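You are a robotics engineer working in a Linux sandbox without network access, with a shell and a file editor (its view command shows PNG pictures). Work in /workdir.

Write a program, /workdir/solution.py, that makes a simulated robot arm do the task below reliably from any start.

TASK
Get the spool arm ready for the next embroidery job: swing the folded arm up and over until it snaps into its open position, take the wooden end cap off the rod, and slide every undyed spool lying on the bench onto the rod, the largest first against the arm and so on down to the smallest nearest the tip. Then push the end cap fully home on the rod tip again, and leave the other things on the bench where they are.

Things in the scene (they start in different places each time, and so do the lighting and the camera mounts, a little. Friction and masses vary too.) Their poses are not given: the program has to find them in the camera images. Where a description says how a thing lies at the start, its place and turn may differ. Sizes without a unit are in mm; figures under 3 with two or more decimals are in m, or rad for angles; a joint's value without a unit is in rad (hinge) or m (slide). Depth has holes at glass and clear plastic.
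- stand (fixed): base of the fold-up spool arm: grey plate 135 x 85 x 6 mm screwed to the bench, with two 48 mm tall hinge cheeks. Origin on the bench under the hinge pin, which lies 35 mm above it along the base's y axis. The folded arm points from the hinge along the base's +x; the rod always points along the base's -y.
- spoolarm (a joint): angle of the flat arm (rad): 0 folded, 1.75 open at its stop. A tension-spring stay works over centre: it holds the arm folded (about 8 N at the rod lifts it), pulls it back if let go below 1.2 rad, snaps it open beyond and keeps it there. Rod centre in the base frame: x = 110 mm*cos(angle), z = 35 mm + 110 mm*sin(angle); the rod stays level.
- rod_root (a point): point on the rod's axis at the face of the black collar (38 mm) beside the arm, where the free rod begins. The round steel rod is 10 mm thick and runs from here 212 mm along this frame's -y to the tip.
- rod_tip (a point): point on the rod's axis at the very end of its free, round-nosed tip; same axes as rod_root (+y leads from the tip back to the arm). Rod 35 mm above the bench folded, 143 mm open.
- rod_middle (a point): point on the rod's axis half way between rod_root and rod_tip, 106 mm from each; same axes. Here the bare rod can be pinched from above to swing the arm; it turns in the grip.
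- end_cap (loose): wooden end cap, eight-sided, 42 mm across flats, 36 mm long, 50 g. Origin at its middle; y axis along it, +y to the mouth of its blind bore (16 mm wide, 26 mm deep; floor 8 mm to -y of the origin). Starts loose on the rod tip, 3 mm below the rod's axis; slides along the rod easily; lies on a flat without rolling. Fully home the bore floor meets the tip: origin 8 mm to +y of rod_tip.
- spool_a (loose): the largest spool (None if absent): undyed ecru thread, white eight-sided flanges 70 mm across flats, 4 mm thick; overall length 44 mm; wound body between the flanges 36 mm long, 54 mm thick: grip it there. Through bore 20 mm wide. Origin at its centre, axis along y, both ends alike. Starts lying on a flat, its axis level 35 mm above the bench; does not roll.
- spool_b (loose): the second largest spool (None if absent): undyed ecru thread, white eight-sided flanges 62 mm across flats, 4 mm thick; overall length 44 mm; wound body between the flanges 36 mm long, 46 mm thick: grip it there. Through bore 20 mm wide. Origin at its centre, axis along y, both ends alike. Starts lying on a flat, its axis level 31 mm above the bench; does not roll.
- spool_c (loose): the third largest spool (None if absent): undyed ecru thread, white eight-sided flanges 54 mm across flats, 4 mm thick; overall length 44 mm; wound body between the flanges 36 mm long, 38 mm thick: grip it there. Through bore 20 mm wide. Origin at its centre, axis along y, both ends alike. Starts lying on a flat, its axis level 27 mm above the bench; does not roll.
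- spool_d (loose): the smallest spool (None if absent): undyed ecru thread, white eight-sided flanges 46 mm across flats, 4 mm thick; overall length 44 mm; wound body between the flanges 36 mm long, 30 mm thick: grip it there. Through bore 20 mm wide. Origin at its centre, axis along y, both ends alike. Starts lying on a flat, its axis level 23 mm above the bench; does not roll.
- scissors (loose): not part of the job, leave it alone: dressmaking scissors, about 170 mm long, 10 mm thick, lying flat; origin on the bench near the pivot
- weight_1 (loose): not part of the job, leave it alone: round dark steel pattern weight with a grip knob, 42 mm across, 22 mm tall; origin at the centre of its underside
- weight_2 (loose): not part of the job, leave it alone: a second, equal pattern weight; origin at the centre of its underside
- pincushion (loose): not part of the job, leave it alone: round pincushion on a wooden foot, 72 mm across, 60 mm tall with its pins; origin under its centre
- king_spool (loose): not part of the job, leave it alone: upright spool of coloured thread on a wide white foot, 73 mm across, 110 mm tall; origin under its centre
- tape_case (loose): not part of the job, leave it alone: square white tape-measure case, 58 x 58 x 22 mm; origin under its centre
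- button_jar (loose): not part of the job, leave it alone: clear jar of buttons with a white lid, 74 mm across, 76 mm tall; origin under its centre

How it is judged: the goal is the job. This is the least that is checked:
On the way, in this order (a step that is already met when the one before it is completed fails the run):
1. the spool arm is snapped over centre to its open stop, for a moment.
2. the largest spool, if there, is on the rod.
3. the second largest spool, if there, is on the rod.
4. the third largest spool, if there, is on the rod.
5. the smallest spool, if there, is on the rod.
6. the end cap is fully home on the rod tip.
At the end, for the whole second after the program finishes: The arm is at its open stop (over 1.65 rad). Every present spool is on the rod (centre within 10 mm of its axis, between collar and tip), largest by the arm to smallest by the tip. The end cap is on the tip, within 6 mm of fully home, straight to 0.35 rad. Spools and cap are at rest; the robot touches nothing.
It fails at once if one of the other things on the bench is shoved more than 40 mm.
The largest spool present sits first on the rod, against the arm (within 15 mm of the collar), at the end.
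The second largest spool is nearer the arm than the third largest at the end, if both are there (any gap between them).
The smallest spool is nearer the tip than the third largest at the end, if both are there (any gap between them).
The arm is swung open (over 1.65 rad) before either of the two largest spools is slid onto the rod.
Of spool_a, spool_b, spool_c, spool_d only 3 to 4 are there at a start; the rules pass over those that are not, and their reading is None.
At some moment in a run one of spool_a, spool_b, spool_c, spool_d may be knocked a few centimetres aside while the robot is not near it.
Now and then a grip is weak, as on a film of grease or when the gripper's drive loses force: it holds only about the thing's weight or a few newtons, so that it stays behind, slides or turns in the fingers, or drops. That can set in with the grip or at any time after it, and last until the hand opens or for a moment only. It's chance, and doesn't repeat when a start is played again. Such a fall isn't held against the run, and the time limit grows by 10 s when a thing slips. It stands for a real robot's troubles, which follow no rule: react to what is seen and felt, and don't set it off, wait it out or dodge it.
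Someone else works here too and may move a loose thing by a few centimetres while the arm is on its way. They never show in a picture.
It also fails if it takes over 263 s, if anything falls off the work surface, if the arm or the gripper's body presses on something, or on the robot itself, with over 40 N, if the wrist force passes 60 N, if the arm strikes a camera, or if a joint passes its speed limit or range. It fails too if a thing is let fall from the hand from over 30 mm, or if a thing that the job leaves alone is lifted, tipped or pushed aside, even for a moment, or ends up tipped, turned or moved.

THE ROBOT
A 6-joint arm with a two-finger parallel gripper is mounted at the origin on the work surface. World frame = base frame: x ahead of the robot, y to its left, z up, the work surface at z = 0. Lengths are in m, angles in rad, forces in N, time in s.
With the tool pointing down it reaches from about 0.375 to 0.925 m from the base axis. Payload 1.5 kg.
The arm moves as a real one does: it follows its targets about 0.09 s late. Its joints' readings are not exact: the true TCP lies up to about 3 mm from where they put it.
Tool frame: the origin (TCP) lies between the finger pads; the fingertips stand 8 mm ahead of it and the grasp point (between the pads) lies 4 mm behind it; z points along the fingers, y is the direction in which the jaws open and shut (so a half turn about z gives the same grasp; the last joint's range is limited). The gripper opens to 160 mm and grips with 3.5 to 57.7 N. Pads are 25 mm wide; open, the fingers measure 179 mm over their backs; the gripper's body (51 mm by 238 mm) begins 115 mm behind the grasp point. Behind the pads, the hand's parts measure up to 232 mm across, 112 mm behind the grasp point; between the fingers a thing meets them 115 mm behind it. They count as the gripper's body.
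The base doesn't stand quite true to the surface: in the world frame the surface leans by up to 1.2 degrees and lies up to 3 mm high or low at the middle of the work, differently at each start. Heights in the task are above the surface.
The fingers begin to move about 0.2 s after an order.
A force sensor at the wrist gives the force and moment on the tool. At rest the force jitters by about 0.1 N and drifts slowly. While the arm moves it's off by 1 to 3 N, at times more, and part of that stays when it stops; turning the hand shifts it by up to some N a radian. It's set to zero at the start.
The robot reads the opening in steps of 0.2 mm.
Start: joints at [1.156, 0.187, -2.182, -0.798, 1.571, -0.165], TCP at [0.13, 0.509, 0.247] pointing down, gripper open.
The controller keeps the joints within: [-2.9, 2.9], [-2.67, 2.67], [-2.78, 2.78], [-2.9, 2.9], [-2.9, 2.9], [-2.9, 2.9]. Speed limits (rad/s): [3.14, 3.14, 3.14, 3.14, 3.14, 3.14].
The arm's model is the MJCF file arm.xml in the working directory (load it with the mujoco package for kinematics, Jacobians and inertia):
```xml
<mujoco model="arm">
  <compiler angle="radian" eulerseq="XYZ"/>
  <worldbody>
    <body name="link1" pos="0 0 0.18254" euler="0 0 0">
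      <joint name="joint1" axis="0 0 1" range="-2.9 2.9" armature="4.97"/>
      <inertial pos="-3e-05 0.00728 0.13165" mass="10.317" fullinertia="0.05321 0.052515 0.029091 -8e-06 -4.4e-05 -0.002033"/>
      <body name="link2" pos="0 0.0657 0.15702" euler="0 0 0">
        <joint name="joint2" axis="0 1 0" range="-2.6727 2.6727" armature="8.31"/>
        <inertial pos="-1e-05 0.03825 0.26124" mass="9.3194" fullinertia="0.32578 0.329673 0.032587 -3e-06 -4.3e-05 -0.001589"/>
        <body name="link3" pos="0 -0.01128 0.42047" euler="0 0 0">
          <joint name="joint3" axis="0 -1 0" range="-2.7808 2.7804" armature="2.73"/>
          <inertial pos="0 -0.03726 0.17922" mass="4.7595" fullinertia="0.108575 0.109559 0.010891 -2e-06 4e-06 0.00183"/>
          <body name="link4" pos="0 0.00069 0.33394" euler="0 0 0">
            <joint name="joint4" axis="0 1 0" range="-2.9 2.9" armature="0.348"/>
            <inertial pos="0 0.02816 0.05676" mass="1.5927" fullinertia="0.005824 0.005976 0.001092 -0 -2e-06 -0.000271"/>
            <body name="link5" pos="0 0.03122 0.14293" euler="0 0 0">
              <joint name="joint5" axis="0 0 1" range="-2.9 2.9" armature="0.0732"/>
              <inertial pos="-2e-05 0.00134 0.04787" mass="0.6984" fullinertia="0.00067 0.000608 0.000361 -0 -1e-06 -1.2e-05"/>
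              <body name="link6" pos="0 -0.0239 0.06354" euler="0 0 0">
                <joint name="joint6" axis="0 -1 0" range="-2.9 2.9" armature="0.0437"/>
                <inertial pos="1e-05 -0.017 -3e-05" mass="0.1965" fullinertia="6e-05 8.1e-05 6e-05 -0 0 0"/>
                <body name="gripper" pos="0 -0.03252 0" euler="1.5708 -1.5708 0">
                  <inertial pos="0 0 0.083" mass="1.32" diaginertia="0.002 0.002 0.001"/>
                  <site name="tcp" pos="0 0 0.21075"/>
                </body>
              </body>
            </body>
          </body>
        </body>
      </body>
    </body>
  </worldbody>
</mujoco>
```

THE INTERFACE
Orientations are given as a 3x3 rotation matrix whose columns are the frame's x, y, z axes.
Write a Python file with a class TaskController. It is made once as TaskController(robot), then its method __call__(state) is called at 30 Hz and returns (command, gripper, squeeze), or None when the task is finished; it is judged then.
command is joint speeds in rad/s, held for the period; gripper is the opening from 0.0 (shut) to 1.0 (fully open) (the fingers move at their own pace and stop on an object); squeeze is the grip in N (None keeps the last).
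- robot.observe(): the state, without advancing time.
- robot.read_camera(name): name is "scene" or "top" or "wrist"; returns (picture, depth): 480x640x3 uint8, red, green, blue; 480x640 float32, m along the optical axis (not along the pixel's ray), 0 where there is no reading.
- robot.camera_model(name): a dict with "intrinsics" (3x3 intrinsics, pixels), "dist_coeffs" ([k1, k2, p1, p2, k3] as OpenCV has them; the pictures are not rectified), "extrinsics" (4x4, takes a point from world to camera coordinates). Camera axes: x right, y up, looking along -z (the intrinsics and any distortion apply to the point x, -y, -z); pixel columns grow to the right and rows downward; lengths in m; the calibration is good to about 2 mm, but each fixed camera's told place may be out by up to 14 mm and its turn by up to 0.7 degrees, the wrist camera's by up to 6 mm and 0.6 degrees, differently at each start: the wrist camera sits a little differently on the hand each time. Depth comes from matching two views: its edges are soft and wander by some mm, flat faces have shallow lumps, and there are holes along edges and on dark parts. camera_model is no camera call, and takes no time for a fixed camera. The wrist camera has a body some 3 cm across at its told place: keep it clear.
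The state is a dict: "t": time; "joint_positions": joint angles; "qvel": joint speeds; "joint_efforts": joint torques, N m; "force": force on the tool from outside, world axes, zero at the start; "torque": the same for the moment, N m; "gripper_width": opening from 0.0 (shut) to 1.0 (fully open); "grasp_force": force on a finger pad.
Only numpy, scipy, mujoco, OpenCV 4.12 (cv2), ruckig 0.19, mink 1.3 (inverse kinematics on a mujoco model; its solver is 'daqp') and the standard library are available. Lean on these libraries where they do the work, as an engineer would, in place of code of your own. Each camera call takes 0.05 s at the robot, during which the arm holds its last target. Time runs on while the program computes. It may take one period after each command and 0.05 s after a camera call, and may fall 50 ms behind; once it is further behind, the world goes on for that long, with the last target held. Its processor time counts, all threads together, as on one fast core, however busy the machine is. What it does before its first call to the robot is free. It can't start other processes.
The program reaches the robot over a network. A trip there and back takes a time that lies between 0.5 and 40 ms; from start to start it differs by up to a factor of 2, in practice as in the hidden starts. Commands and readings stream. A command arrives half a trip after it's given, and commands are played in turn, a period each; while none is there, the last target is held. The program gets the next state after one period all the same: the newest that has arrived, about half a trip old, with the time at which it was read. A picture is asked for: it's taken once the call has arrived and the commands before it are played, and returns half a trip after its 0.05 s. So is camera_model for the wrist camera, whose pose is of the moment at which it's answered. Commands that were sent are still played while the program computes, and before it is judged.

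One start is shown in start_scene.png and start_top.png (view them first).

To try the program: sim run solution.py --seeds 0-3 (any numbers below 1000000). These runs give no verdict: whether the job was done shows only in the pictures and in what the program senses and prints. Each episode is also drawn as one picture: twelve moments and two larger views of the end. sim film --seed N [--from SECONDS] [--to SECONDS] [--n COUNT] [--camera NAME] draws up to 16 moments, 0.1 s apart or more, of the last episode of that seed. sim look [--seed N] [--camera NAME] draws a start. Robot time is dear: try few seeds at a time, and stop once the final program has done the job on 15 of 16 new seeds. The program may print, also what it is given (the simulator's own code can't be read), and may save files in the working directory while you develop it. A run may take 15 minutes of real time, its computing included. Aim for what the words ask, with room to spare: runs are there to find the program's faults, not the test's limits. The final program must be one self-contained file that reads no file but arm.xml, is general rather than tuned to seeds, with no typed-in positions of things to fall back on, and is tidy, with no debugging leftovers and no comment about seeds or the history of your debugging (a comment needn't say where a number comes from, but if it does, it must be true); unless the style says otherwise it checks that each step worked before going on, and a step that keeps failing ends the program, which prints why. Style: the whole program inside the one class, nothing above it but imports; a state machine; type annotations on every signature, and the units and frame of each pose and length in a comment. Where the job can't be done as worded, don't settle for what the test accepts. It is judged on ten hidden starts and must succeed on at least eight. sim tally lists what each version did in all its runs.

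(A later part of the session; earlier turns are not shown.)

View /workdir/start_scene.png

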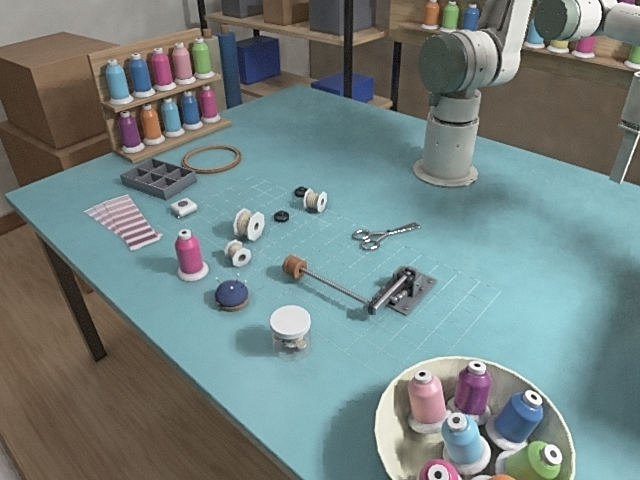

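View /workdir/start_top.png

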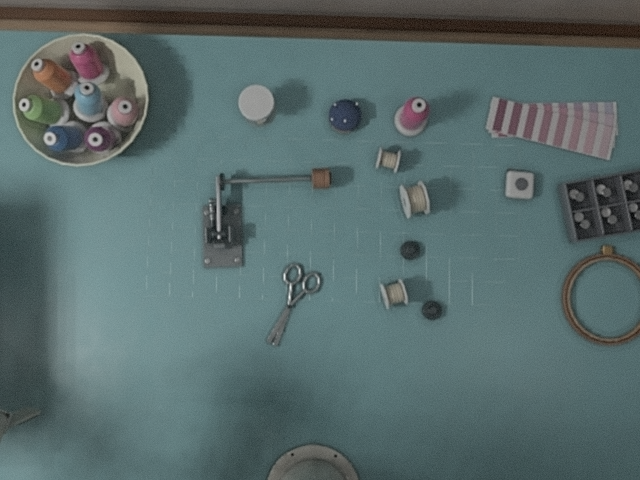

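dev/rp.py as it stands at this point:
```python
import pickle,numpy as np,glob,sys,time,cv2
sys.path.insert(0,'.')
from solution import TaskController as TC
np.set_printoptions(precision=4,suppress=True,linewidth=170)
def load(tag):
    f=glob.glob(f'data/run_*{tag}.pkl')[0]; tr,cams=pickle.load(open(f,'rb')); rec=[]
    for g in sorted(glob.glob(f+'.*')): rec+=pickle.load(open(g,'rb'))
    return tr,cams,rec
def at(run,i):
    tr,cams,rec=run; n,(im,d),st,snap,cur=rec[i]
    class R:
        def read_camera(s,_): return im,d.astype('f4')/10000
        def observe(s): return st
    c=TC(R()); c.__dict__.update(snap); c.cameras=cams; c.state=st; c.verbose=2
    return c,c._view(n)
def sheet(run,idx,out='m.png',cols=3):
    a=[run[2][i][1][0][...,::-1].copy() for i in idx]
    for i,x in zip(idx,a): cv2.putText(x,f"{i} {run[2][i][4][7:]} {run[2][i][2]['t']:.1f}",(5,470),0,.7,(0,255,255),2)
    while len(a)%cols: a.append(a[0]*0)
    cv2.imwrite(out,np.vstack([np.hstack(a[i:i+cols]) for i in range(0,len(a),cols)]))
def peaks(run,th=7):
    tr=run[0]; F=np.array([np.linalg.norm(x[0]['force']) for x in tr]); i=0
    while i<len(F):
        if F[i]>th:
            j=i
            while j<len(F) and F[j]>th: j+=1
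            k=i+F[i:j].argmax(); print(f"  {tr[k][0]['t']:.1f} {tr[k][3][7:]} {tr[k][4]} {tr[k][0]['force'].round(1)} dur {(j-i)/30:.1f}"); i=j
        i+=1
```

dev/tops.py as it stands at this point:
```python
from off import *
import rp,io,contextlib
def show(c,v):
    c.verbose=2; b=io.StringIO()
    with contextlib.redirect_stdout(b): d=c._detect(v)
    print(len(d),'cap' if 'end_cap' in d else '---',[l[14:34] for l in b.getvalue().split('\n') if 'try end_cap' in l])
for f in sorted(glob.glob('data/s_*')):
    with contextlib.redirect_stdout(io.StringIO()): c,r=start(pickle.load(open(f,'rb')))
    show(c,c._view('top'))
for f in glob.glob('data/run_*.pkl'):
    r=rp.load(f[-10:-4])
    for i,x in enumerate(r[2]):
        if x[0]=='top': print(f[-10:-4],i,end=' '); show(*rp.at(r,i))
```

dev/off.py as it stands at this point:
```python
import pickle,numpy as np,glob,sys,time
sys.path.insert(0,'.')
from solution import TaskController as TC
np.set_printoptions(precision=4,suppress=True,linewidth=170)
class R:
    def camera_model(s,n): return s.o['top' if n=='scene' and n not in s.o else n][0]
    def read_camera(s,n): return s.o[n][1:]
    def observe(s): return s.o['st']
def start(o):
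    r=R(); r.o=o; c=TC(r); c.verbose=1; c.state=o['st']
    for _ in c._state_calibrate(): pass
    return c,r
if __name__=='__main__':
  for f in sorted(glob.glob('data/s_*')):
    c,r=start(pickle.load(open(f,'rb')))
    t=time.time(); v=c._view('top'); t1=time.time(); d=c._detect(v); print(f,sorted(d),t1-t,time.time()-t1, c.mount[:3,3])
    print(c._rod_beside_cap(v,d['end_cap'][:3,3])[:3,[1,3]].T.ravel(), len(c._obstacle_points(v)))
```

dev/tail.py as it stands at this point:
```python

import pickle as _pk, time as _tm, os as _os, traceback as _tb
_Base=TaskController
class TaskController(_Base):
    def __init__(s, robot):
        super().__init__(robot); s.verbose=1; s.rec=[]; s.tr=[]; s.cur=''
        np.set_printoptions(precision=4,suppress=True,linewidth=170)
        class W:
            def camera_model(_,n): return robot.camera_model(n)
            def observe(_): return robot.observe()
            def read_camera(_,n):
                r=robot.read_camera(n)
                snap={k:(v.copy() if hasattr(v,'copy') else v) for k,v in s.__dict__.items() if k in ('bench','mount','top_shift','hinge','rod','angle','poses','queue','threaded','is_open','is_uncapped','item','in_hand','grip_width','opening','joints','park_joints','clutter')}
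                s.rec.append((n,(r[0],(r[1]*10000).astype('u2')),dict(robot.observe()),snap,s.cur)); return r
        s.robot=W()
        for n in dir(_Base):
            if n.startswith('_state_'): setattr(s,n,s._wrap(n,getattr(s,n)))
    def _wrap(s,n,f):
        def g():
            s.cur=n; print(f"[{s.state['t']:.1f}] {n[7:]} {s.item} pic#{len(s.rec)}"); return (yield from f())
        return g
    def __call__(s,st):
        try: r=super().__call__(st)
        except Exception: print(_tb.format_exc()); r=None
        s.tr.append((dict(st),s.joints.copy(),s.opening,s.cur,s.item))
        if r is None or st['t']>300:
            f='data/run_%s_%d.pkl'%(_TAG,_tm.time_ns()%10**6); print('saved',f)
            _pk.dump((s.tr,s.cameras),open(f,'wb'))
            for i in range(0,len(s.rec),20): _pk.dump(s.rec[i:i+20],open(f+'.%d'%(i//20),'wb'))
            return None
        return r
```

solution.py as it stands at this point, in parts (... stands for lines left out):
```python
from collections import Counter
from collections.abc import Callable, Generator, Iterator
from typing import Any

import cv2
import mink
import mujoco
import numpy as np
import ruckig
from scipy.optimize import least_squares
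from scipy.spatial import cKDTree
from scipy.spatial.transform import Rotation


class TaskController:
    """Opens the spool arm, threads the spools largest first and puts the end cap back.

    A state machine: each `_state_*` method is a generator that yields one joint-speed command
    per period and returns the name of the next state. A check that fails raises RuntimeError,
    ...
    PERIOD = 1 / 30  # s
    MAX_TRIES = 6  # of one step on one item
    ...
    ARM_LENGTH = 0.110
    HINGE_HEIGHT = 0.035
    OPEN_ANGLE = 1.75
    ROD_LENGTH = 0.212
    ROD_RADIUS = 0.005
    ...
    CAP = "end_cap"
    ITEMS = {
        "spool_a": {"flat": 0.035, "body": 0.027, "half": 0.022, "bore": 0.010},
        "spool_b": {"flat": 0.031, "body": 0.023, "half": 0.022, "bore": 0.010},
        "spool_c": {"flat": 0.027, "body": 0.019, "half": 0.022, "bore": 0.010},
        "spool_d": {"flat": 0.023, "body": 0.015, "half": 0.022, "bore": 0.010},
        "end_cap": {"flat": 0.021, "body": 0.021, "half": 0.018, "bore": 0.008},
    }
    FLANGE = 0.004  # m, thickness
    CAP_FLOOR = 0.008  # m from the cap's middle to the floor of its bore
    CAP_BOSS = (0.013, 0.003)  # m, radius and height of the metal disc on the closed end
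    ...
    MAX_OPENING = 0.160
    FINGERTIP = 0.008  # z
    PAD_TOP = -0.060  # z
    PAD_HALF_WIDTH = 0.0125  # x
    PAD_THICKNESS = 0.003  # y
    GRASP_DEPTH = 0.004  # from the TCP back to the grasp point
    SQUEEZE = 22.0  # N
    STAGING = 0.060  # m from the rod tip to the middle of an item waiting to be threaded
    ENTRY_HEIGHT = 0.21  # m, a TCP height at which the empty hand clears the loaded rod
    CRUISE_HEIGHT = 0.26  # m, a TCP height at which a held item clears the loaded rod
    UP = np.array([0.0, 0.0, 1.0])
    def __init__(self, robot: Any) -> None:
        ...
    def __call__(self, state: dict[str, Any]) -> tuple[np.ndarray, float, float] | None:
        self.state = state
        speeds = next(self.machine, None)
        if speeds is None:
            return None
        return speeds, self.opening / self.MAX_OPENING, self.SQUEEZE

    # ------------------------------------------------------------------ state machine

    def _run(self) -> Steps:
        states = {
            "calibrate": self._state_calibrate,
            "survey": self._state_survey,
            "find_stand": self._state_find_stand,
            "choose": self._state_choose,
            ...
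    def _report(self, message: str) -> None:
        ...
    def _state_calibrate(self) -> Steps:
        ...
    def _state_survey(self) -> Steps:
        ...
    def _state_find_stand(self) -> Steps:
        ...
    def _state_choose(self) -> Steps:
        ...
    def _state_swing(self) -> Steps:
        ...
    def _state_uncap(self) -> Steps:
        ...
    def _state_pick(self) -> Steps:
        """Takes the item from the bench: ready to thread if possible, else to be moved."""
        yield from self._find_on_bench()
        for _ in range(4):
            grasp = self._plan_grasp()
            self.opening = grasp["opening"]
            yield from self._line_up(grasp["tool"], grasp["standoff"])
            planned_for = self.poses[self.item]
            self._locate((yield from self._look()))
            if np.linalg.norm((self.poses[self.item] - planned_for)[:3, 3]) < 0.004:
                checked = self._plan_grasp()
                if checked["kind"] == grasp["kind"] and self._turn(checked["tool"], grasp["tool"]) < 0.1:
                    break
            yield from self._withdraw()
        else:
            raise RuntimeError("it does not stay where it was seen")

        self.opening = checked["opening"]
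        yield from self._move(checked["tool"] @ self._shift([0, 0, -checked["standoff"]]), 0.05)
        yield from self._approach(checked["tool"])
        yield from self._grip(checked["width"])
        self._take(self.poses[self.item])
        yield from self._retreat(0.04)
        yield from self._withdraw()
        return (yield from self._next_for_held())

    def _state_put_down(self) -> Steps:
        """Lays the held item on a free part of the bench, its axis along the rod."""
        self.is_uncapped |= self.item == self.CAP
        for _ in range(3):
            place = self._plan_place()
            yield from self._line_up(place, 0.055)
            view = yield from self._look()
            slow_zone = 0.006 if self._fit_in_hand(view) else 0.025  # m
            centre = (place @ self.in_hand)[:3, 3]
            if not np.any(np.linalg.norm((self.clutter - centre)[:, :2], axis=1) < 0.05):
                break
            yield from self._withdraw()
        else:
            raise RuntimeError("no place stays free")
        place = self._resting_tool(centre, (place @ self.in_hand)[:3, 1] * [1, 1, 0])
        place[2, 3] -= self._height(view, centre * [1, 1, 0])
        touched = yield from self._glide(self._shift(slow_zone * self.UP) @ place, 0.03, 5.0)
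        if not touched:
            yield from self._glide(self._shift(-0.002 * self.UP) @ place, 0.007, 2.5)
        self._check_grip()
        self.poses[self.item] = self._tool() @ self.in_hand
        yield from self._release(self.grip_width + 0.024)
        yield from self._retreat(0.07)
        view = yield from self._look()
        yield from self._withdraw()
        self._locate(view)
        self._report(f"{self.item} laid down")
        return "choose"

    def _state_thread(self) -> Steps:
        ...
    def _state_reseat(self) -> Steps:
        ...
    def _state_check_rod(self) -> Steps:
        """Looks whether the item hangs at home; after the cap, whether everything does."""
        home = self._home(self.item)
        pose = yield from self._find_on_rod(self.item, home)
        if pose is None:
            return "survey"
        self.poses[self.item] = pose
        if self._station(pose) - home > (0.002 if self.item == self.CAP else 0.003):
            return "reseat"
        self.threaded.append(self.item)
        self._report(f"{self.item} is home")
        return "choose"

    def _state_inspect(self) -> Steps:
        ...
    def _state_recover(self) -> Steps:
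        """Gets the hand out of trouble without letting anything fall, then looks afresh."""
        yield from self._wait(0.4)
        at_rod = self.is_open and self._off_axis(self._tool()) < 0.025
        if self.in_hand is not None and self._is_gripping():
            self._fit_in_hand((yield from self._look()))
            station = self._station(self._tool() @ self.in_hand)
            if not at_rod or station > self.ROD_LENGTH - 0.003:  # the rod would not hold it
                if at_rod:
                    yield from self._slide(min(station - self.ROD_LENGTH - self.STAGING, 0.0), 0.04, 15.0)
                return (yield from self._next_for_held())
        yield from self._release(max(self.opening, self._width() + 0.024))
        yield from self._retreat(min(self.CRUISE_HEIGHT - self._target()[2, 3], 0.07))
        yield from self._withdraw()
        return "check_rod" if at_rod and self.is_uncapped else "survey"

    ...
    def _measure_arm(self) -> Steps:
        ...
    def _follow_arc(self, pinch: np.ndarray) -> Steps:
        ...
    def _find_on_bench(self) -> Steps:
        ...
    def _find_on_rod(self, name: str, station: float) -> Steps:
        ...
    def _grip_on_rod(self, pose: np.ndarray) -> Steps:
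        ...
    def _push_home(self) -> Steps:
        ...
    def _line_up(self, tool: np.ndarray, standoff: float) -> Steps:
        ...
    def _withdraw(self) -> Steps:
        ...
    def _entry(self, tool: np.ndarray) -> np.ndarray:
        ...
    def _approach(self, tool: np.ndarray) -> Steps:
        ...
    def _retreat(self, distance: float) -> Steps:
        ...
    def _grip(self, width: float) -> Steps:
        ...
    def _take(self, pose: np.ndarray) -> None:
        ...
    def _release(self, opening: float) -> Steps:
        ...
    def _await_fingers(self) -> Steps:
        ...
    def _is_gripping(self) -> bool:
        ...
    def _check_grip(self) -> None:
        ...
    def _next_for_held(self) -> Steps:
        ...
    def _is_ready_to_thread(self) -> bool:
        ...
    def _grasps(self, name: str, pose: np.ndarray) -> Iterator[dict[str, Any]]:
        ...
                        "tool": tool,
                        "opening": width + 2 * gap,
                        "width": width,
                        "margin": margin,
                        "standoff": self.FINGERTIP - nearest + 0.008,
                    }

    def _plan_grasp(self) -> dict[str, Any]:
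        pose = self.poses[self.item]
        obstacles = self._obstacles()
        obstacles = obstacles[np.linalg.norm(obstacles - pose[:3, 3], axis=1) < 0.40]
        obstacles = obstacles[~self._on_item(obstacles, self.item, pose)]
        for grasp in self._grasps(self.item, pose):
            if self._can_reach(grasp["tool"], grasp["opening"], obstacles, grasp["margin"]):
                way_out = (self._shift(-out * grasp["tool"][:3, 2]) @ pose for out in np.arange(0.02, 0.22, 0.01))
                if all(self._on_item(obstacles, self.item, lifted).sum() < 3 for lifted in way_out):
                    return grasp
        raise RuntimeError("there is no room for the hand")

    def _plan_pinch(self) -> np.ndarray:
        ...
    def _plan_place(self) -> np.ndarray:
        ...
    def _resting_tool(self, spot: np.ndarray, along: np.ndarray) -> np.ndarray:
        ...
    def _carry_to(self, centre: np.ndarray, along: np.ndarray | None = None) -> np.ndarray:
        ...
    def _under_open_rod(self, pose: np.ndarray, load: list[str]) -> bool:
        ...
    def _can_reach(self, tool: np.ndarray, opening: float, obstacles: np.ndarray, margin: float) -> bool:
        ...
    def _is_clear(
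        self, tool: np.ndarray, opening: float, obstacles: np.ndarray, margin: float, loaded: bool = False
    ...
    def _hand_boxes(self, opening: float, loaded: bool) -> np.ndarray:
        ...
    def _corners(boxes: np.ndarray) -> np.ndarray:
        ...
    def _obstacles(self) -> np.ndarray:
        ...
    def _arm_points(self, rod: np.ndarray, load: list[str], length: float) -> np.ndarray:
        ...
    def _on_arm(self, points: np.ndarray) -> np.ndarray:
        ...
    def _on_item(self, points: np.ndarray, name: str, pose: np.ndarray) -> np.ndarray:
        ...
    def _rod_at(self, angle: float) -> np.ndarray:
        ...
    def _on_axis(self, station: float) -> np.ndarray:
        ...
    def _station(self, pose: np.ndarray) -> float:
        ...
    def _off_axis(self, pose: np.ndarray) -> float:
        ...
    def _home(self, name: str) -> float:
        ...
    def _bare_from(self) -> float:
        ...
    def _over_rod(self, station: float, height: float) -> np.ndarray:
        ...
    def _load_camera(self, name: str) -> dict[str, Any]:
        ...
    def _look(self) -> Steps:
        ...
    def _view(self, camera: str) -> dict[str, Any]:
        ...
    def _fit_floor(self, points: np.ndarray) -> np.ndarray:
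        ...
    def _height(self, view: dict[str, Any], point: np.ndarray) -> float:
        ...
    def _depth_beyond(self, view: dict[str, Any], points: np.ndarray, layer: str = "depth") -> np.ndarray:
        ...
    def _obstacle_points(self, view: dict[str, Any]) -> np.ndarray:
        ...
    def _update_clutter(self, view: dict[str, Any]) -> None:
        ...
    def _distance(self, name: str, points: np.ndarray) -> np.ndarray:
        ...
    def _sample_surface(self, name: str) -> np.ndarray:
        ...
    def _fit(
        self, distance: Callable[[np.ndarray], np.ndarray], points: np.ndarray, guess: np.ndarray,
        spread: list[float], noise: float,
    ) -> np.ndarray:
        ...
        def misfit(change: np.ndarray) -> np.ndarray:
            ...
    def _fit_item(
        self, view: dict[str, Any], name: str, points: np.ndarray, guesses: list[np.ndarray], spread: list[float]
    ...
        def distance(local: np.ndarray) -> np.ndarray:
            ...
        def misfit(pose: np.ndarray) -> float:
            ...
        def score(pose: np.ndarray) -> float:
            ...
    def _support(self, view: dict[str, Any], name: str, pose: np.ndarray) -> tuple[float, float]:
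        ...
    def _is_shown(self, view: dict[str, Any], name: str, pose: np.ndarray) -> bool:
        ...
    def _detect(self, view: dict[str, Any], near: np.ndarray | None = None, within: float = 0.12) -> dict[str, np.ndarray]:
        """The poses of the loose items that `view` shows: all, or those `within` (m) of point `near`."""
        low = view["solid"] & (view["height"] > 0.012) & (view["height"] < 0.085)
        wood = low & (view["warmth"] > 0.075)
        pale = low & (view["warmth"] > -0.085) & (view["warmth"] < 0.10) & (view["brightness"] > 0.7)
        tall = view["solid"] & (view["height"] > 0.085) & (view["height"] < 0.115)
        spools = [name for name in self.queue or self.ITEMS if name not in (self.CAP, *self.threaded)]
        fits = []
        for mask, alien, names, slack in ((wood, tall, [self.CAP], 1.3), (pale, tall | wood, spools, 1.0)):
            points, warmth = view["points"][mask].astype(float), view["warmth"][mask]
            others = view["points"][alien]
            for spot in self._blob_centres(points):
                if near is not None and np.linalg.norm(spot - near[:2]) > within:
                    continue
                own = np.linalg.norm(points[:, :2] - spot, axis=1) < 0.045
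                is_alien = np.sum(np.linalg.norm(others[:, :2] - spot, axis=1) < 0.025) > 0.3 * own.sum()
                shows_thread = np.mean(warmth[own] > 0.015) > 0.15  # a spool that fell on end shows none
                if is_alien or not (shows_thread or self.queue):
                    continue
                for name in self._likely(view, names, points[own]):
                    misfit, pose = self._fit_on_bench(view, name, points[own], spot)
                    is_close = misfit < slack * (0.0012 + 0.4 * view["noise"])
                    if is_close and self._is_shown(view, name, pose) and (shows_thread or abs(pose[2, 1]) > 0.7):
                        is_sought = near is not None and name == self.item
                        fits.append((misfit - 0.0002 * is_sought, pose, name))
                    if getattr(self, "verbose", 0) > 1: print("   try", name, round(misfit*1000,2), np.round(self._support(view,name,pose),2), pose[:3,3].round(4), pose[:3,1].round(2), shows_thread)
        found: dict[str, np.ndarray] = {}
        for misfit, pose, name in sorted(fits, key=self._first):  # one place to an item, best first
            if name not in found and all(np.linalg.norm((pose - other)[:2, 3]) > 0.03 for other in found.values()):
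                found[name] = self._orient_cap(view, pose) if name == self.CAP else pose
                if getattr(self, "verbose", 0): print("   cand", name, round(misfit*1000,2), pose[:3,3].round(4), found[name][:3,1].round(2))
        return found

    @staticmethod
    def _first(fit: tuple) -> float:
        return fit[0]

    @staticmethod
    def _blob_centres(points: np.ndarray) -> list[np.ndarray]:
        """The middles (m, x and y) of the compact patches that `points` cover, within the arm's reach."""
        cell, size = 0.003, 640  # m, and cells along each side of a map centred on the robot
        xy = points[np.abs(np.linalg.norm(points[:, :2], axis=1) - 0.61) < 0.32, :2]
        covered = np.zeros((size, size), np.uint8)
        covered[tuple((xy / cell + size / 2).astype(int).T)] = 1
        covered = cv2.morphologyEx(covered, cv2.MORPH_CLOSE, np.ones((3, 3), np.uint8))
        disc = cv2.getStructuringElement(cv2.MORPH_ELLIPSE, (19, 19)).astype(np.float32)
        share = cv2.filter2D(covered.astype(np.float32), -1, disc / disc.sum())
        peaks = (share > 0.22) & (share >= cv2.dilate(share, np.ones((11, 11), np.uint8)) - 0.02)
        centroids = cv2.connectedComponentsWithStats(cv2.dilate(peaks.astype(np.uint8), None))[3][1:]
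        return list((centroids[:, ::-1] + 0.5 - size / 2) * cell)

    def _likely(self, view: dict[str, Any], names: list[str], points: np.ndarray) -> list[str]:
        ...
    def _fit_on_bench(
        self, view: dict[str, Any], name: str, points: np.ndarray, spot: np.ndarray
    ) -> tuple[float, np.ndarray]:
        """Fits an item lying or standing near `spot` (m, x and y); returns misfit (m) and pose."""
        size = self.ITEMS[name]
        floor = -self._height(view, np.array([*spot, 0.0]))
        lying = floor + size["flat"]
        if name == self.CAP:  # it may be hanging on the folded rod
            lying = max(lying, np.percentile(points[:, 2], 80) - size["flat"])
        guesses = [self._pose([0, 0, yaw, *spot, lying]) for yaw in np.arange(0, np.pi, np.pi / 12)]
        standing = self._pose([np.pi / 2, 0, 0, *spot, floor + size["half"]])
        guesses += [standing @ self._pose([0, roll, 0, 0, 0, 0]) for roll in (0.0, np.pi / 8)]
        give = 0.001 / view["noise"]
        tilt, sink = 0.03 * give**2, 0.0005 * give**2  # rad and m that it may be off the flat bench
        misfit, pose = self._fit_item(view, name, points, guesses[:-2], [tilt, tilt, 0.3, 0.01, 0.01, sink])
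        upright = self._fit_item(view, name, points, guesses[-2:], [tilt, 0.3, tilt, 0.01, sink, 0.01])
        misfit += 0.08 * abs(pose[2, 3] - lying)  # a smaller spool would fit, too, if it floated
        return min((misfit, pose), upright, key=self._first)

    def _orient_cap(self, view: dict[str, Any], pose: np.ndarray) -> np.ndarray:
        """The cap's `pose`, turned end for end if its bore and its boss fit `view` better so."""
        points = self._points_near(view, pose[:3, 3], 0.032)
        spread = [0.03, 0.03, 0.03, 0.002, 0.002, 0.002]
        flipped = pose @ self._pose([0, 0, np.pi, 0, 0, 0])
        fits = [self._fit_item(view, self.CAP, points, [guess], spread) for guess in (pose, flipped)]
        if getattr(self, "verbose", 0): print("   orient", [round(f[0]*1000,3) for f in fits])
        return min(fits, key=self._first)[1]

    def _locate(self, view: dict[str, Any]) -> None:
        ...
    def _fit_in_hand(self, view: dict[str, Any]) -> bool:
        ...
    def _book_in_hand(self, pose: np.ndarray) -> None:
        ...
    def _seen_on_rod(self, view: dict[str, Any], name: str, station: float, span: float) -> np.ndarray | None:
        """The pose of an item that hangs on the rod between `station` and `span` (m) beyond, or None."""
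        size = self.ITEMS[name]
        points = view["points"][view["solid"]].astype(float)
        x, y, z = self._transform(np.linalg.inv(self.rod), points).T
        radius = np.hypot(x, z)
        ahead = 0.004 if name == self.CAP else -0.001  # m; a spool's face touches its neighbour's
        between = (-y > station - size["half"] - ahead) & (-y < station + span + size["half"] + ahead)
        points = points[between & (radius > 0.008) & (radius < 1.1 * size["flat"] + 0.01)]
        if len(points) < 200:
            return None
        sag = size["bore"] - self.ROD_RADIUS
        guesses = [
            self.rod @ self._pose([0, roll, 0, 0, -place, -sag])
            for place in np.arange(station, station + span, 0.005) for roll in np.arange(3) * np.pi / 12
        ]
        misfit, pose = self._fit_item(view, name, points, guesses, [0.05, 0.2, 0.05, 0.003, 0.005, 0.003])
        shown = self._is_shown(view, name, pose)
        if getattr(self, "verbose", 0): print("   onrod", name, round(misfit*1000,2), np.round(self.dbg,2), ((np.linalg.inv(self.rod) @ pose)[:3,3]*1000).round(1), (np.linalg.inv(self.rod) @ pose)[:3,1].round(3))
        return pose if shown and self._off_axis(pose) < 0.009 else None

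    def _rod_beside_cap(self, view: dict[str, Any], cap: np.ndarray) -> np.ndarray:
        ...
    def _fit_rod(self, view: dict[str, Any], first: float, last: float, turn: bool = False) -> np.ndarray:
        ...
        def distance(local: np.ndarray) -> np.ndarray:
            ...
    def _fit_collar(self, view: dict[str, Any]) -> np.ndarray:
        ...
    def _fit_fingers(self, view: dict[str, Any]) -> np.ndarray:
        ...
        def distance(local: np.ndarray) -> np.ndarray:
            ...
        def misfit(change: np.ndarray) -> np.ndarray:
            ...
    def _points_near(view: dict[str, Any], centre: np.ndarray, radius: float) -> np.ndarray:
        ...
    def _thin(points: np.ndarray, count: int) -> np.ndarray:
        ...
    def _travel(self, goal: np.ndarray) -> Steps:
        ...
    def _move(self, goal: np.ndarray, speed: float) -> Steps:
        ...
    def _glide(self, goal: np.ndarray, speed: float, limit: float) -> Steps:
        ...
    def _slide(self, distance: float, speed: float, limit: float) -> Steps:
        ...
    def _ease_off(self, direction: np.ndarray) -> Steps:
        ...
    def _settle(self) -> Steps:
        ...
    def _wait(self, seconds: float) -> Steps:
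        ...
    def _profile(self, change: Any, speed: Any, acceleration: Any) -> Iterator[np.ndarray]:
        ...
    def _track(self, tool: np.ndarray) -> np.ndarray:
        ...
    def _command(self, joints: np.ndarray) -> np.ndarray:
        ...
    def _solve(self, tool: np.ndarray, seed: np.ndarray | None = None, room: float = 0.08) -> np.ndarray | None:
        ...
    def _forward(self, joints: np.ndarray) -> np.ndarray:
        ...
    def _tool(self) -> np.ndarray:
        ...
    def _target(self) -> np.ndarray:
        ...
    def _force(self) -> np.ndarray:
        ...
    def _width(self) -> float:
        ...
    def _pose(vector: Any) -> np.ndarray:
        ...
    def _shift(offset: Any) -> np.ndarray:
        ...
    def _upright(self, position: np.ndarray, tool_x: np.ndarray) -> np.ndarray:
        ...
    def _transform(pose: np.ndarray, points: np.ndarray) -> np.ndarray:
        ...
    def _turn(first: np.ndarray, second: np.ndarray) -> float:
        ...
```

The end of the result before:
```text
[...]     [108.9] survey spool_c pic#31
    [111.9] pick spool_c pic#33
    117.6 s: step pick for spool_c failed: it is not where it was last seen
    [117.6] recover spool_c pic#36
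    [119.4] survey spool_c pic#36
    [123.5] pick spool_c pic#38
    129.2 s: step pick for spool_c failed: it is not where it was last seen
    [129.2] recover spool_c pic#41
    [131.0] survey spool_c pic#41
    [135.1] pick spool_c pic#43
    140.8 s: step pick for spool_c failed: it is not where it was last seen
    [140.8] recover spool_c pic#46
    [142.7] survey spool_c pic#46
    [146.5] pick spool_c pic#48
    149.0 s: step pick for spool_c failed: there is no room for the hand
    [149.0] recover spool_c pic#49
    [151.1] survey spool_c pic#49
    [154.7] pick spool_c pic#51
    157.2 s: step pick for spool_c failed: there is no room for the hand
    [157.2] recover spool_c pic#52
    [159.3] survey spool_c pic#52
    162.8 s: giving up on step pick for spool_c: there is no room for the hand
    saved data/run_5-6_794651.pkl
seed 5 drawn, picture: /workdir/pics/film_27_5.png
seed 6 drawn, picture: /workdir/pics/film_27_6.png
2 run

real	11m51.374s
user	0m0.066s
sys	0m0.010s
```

```bash
cd /workdir; OMP_NUM_THREADS=1 python - <<'E'
import sys; sys.path.insert(0,'dev')
from rp import *
r=load('794651'); sheet(r,[30,31,32,33,34,35])
for i in (31,32,33,34,35,48):
    c,v=at(r,i); print(i,c.poses[c.item][:3,3],v['tool'][:3,3]); c._detect(v,c.poses[c.item][:3,3] if i>32 else None,.12)
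print(c.rod)
E
```

View /workdir/m.png

```text
31 [ 0.5556 -0.3006  0.0279] [0.1224 0.5047 0.2245]
   try end_cap 1.64 [0.35 0.  ] [ 0.5943 -0.1177  0.022 ] [0.06 1.   0.  ] True
   try spool_c 2.55 [0.22 0.06] [ 0.4348 -0.0145  0.027 ] [-0.91  0.41 -0.  ] False
   try spool_d 2.66 [0.22 0.  ] [ 0.4372 -0.0088  0.022 ] [-0. -0.  1.] False
   try spool_c 2.55 [0.19 0.1 ] [ 0.4768 -0.0153  0.027 ] [-0.94  0.35 -0.  ] True
   try spool_d 2.78 [0.29 0.  ] [ 0.4775 -0.0146  0.0231] [-0.97  0.23 -0.  ] True
   orient [1.492, 1.573]
   cand end_cap 1.64 [ 0.5943 -0.1177  0.022 ] [0.08 0.99 0.07]
32 [ 0.5556 -0.3006  0.0279] [0.1225 0.5048 0.2245]
   try end_cap 1.33 [0.4 0. ] [ 0.6071 -0.1099  0.021 ] [ 0.05  1.   -0.  ] True
   try spool_c 2.13 [0.35 0.  ] [ 0.4547 -0.008   0.022 ] [-0. -0.  1.] False
   try spool_d 2.11 [0.44 0.  ] [ 0.4576 -0.0045  0.022 ] [ 0. -0.  1.] False
   try spool_c 2.78 [0.3  0.14] [ 0.4979 -0.0153  0.027 ] [-0.05  1.    0.  ] True
   try spool_d 3.02 [0.37 0.  ] [ 0.5038 -0.0152  0.023 ] [-0.11  0.99  0.  ] True
   try spool_d 2.64 [0.28 0.17] [ 0.6219 -0.5268  0.023 ] [-0.56 -0.83 -0.  ] False
   try spool_d 2.75 [0.2 0.1] [ 0.6546 -0.5301  0.023 ] [-0.96 -0.28  0.  ] False
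   orient [1.395, 1.475]
   cand end_cap 1.33 [ 0.6071 -0.1099  0.021 ] [0.04 1.   0.  ]
   cand spool_d 2.11 [ 0.4576 -0.0045  0.022 ] [ 0. -0.  1.]
33 [ 0.5556 -0.3006  0.0279] [ 0.5562 -0.3002  0.14  ]
34 [ 0.5556 -0.3006  0.0279] [ 0.6353 -0.3042  0.1396]
35 [ 0.5556 -0.3006  0.0279] [ 0.4764 -0.2975  0.1409]
48 [ 0.4559 -0.008   0.022 ] [ 0.4559 -0.008   0.2003]
   try spool_c 1.24 [0.15 0.02] [ 0.443  -0.0066  0.0221] [-0.  0.  1.] False
   try spool_d 1.33 [0.11 0.  ] [ 0.4398 -0.0054  0.0222] [-0.01  0.01  1.  ] False
   try spool_c 1.72 [0.18 0.07] [ 0.4746 -0.0094  0.0192] [ 0.16 -0.03  0.99] True
   try spool_d 1.88 [0.16 0.05] [ 0.4746 -0.0118  0.0193] [ 0.16 -0.03  0.99] True
   cand spool_c 1.04 [ 0.443  -0.0066  0.0221] [-0.  0.  1.]
[[ 0.9988  0.0484  0.0001  0.4576]
 [-0.0484  0.9988  0.0011  0.1912]
 [-0.     -0.0011  1.      0.1426]
 [ 0.      0.      0.      1.    ]]
```

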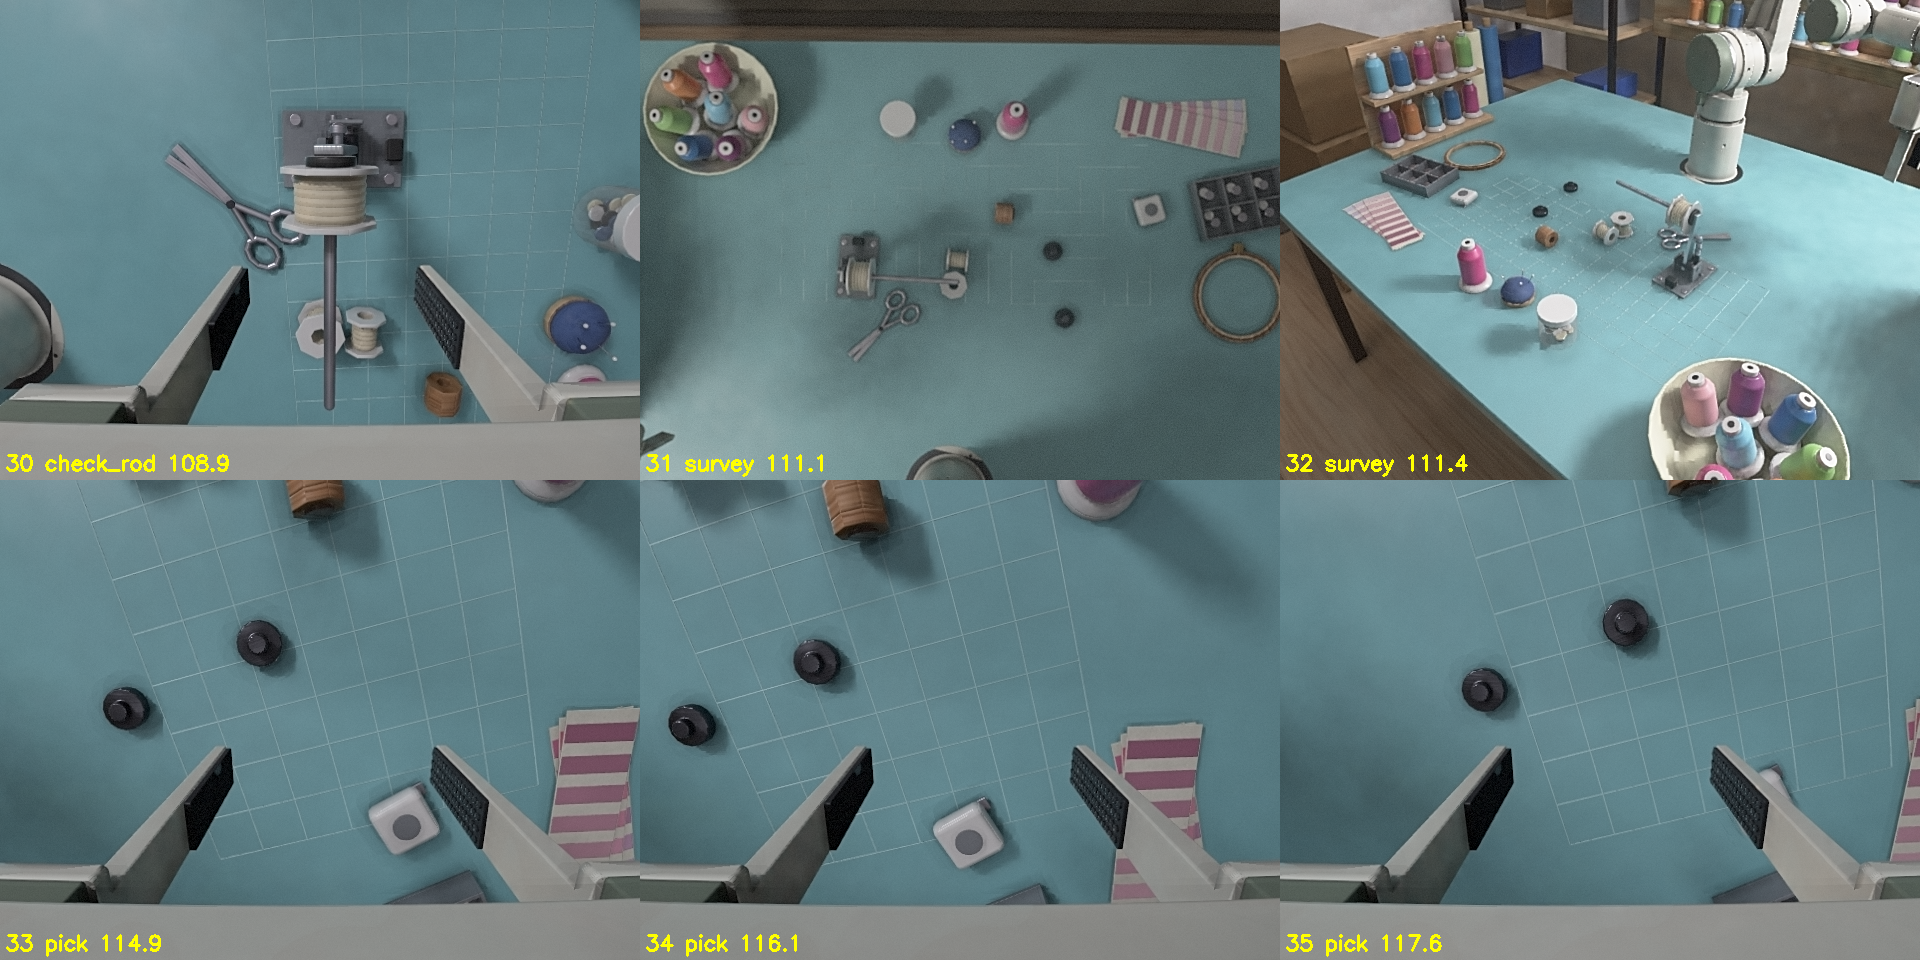

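```bash
cd /workdir; python - <<'E'
s=open('solution.py').read()
def rep(a,b,n=1):
    global s
    assert s.count(a)>=1,a
    s=s.replace(a,b)
def between(a,b,new):
    global s
    i=s.index(a); j=s.index(b,i); s=s[:i]+new+s[j:]
rep('''        self.state = state
        speeds''','''        self.state = state
        if self.in_hand is not None and self._is_gripping():  # should it fall, it is sought from here
            self.poses[self.item] = self._tool() @ self.in_hand
        speeds''')
rep('''        self.poses[self.item] = self._tool() @ self.in_hand
        yield from self._release(self.grip_width''','''        yield from self._release(self.grip_width''')
rep('''        if pose is None:
            return "survey"
        self.poses''','''        if pose is None:
            self._report(f"{self.item} is not on the rod")
            return "choose"
        self.poses''')
rep('''        yield from self._release(max(self.opening, self._width() + 0.024))
''','''        was_held = self.in_hand is not None
        yield from self._release(max(self.opening, self._width() + 0.024))
''')
rep('''        return "check_rod" if at_rod and self.is_uncapped else "survey"
''','''        if at_rod and self.is_uncapped:
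            return "check_rod"
        return "choose" if was_held and (self.is_uncapped or not self.is_open) else "survey"
''')
rep('''            grasp = self._plan_grasp()
            self.opening''','''            grasp = self._plan_grasp()
            if grasp is None:
                self.item = self._neighbour()
                return "pick"
            self.opening''')
rep('''                if checked["kind"] == grasp["kind"] and''','''                if checked is not None and checked["kind"] == grasp["kind"] and''')
rep('''    def _plan_grasp(self) -> dict[str, Any]:
''','''    def _plan_grasp(self) -> dict[str, Any] | None:
        """The first grasp of the item with room for the hand and for lifting it out, or None."""
''')
rep('''        raise RuntimeError("there is no room for the hand")
''','''        return None

    def _neighbour(self) -> str:
        """The loose item that is most likely to be keeping the hand from the present one."""
        loose = [name for name in self.queue[len(self.threaded):] if name != self.CAP or self.is_uncapped]
        gaps = {name: np.linalg.norm((self.poses[name] - self.poses[self.item])[:2, 3]) for name in loose}
        near = [name for name in loose if name != self.item and gaps[name] < 0.11]
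        if not near:
            raise RuntimeError("there is no room for the hand")
        return min(near, key=gaps.get)
''')
rep('''            for spot in self._blob_centres(points):
''','''            for spot, own in self._blobs(points):
''')
rep('''                own = np.linalg.norm(points[:, :2] - spot, axis=1) < 0.045
''','')
rep('''    def _blob_centres(points: np.ndarray) -> list[np.ndarray]:
        """The middles (m, x and y) of the compact patches that `points` cover, within the arm's reach."""''','''    def _blobs(points: np.ndarray) -> list[tuple[np.ndarray, np.ndarray]]:
        """The item-sized patches that `points` cover within reach: middle (m, x and y) and mask."""''')
rep('''        return list((centroids[:, ::-1] + 0.5 - size / 2) * cell)
''','''        spots = (centroids[:, ::-1] + 0.5 - size / 2) * cell
        cells = (np.argwhere(covered) + 0.5 - size / 2) * cell

        def share_out(xy: np.ndarray) -> list[np.ndarray]:
            """For each spot, which of `xy` are near it and not nearer to a distinct other spot."""
            gaps = cdist(spots, xy)
            rivals = cdist(spots, spots) > 0.032
            return [gaps[k] < gaps[rivals[k]].min(axis=0, initial=0.045) for k in range(len(spots))]

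        for _ in range(2):  # the peaks of touching things lean together; this draws them apart
            spots = np.reshape([cells[own].mean(axis=0) for own in share_out(cells) if own.any()], (-1, 2))
        return [(spot, own) for spot, own in zip(spots, share_out(points[:, :2])) if own.sum() > 50]
''')
rep("from scipy.spatial import cKDTree\n","from scipy.spatial import cKDTree\nfrom scipy.spatial.distance import cdist\n")
between('        lying = floor + size["flat"]','    def _orient_cap','''        rest = floor + size["flat"]  # m, height of its middle when lying
        if name == self.CAP and not self.is_open:  # it hangs on the folded rod
            rest = max(rest, np.percentile(points[:, 2], 80) - size["flat"])
        lying = [self._pose([0, 0, yaw, *spot, rest]) for yaw in np.arange(0, 2 * np.pi, np.pi / 12)]
        boss = self.CAP_BOSS[1] * (name == self.CAP)
        standing = [
            self._pose([turn, 0, 0, *spot, floor + size["half"] + raised]) @ self._pose([0, roll, 0, 0, 0, 0])
            for turn, raised in ((np.pi / 2, boss), (-np.pi / 2, 0.0))
            for roll in (0.0, np.pi / 8)
        ]
        trust = (0.001 / view["noise"]) ** 2
        tilt, sink = 0.03 * trust, 0.0005 * trust  # rad and m that it may be off the flat bench
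        misfit, pose = self._fit_item(view, name, points, lying, [tilt, tilt, 0.3, 0.01, 0.01, sink])
        misfit += 0.08 * abs(pose[2, 3] - rest)  # a smaller spool would fit, too, if it floated
        on_end = self._fit_item(view, name, points, standing, [tilt, 0.3, tilt, 0.01, sink, 0.01])
        return min((misfit, pose), on_end, key=self._first)

''')
open('solution.py','w').write(s)
t=open('dev/tail.py').read().replace("st['t']>300","st['t']>261"); open('dev/tail.py','w').write(t)
E
OMP_NUM_THREADS=1 python - <<'E'
import sys; sys.path.insert(0,'dev')
from rp import *
r=load('794651')
for i in (30,31,32,48):
    c,v=at(r,i); print(i); f=c._detect(v,np.array([.45,0,0]) if i in(30,48) else None,.12)
c.poses|=f; c._update_clutter(v); g=c._plan_grasp(); print(g); c.item='spool_d'; print(c._plan_grasp())
E
OMP_NUM_THREADS=1 python dev/tops.py | cut -c1-16 | tr '\n' '|'; OMP_NUM_THREADS=1 python dev/off.py | grep pkl | cut -c30-130
cat > dev/inj2.py <<'E'
_B2=TaskController
class TaskController(_B2):
    """stands the cap on end when it is first laid down; drops the last spool and then the cap at the rod"""
    done=None
    def _state_put_down(s):
        s.done=s.done or set()
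        if s.item==s.CAP and 'up' not in s.done:
            s.done.add('up'); s.is_uncapped=True
            p=s._plan_place(); k2=-1 if s._solve(s._entry(p@s._pose([0,-.9,0,0,0,0]))) is not None and len(s.queue)==5 else 1
            yield from s._travel(s._shift([0,0,.07])@p)
            q=s._shift([0,0,.012])@p@s._pose([0,1.0*k2,0,0,0,0])
            yield from s._move(s._shift([0,0,.05])@q,.03); yield from s._glide(q,.03,5); yield from s._release(.1); yield from s._retreat(.1); yield from s._withdraw()
            return 'choose'
        return (yield from super()._state_put_down())
    def _state_thread(s):
        if s.item not in s.done and s.item==s.queue[-2]:
            s.done.add(s.item); yield from s._travel(s._carry_to(s._on_axis(s.ROD_LENGTH+.06)))
            s.opening=.07; yield from s._wait(.6); s.opening=0.; yield from s._wait(.8)
        return (yield from super()._state_thread())
E
```

```text
30
   try spool_c 0.57 [0.21 0.  ] [ 0.4391 -0.0049  0.0215] [-0.    0.01 -1.  ] False
   try spool_d 0.68 [0.16 0.  ] [ 0.4384 -0.0028  0.0215] [ 0.01 -0.01  1.  ] False
   try spool_c 1.44 [0.15 0.3 ] [ 0.4919 -0.0128  0.0283] [0.06 1.   0.01] True
   try spool_d 0.75 [0.35 0.  ] [ 0.4929 -0.0126  0.0226] [ 0.07  1.   -0.01] True
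   cand spool_c 0.37 [ 0.4391 -0.0049  0.0215] [-0.    0.01 -1.  ]
   cand spool_d 0.75 [ 0.4929 -0.0126  0.0226] [ 0.07  1.   -0.01]
31
   try end_cap 1.58 [0.37 0.  ] [ 0.5939 -0.1176  0.021 ] [-0.07 -1.   -0.  ] True
   try spool_c 2.25 [0.21 0.08] [ 0.4303 -0.0124  0.027 ] [ 0.78 -0.63 -0.  ] False
   try spool_d 2.45 [0.23 0.  ] [ 0.4338 -0.0107  0.022 ] [ 0. -0. -1.] False
   try spool_c 2.46 [0.14 0.16] [ 0.4855 -0.0151  0.027 ] [0.05 1.   0.  ] True
   try spool_d 2.0 [0.3  0.01] [ 0.4875 -0.0162  0.0231] [-0.11 -0.99 -0.  ] True
   orient [1.577, 1.492]
   cand end_cap 1.58 [ 0.5939 -0.1176  0.021 ] [0.08 0.99 0.08]
   cand spool_d 2.0 [ 0.4875 -0.0162  0.0231] [-0.11 -0.99 -0.  ]
32
   try end_cap 1.33 [0.4 0. ] [ 0.6071 -0.1099  0.021 ] [ 0.05  1.   -0.  ] True
   try spool_c 1.72 [0.33 0.  ] [ 0.4542 -0.0081  0.022 ] [ 0.  0. -1.] False
   try spool_d 1.74 [0.47 0.  ] [ 0.4572 -0.0044  0.022 ] [-0.  0. -1.] False
   try spool_c 1.64 [0.29 0.09] [ 0.5038 -0.0144  0.027 ] [ 0.1   0.99 -0.  ] True
   try spool_d 1.31 [0.49 0.  ] [ 0.5078 -0.0148  0.023 ] [-0.12 -0.99 -0.  ] True
   try spool_d 1.99 [0.27 0.18] [ 0.6009 -0.5296  0.023 ] [-0.87  0.49  0.  ] False
   try spool_d 3.0 [0.2  0.22] [ 0.6769 -0.5977  0.023 ] [ 0.24 -0.97  0.  ] False
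   cand spool_d 1.31 [ 0.5078 -0.0148  0.023 ] [-0.12 -0.99 -0.  ]
   orient [1.395, 1.475]
   cand end_cap 1.33 [ 0.6071 -0.1099  0.021 ] [0.04 1.   0.  ]
   cand spool_c 1.72 [ 0.4542 -0.0081  0.022 ] [ 0.  0. -1.]
48
   try spool_c 0.58 [0.15 0.  ] [ 0.4371 -0.0057  0.022 ] [-0.01 -0.    1.  ] False
   try spool_d 0.65 [0.13 0.  ] [ 0.4387 -0.0048  0.0221] [ 0.01 -0.   -1.  ] False
   try spool_c 1.47 [0.09 0.3 ] [ 0.4918 -0.0145  0.0289] [0.07 1.   0.01] True
   try spool_d 0.8 [0.36 0.  ] [ 0.4928 -0.0134  0.0233] [-0.1  -0.99 -0.  ] True
   cand spool_c 0.38 [ 0.4371 -0.0057  0.022 ] [-0.01 -0.    1.  ]
   cand spool_d 0.8 [ 0.4928 -0.0134  0.0233] [-0.1  -0.99 -0.  ]
None
{'kind': 'ends', 'tool': array([[ 0.9948, -0.1015,  0.    ,  0.4928],
       [-0.1015, -0.9948,  0.    , -0.0134],
       [ 0.    ,  0.    , -1.    ,  0.0233],
       [ 0.    ,  0.    ,  0.    ,  1.    ]]), 'opening': 0.068, 'width': 0.044, 'margin': 0.006, 'standoff': np.float64(0.039108818489454175)}
5 cap [' 1.57 [0|5 cap [' 1.58 [0|5 cap [' 1.72 [0|4 cap [' 1.66 [0|4 cap [' 1.62 [0|5 cap [' 1.7 [0.|5 cap [' 1.62 [0|5 cap [' 1.79 [0|5 cap [' 1.51 [0|4 cap [' 1.36 [0|5 cap [' 1.6 [0.|5 cap [' 1.85 [0|794651 2 4 cap [|794651 14 3 cap |794651 31 2 cap |794651 36 2 cap |794651 41 2 cap |794651 46 2 cap |794651 49 2 cap |794651 52 2 cap |669099 2 4 cap [|496243 2 4 cap [|496243 14 4 cap |496243 20 4 cap |496243 31 2 cap |496243 36 2 cap |496243 40 2 cap |496243 46 2 cap |496243 50 2 cap |496243 55 2 cap |447335 2 5 cap [|447335 37 2 cap |876529 2 4 cap [|876529 14 4 cap |876529 30 3 cap |876529 32 3 cap |876529 34 3 cap |876529 36 3 cap |876529 38 3 cap |876529 40 3 cap |l ['end_cap', 'spool_a', 'spool_b', 'spool_c', 'spool_d'] 0.015865087509155273 1.6502783298492432 [ 0
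l ['end_cap', 'spool_a', 'spool_b', 'spool_c', 'spool_d'] 0.014727592468261719 1.6654789447784424 [ 0
l ['end_cap', 'spool_a', 'spool_b', 'spool_c', 'spool_d'] 0.011627912521362305 1.7810029983520508 [ 0
l ['end_cap', 'spool_a', 'spool_b', 'spool_c'] 0.010499715805053711 1.3358314037322998 [ 0.0788 -0.00
l ['end_cap', 'spool_a', 'spool_c', 'spool_d'] 0.012673139572143555 1.866063117980957 [ 0.0799 -0.005
l ['end_cap', 'spool_a', 'spool_b', 'spool_c', 'spool_d'] 0.013553619384765625 1.6593623161315918 [ 0
l ['end_cap', 'spool_a', 'spool_b', 'spool_c', 'spool_d'] 0.012306928634643555 1.568511962890625 [ 0.
l ['end_cap', 'spool_a', 'spool_b', 'spool_c', 'spool_d'] 0.015874624252319336 1.7820427417755127 [ 0
l ['end_cap', 'spool_a', 'spool_b', 'spool_c', 'spool_d'] 0.014743566513061523 1.5473933219909668 [ 0
l ['end_cap', 'spool_a', 'spool_b', 'spool_d'] 0.0157926082611084 1.106551170349121 [ 0.0781 -0.0043 
l ['end_cap', 'spool_a', 'spool_b', 'spool_c', 'spool_d'] 0.021060705184936523 1.9296584129333496 [ 0
l ['end_cap', 'spool_a', 'spool_b', 'spool_c', 'spool_d'] 0.015998125076293945 1.3368616104125977 [ 0
```

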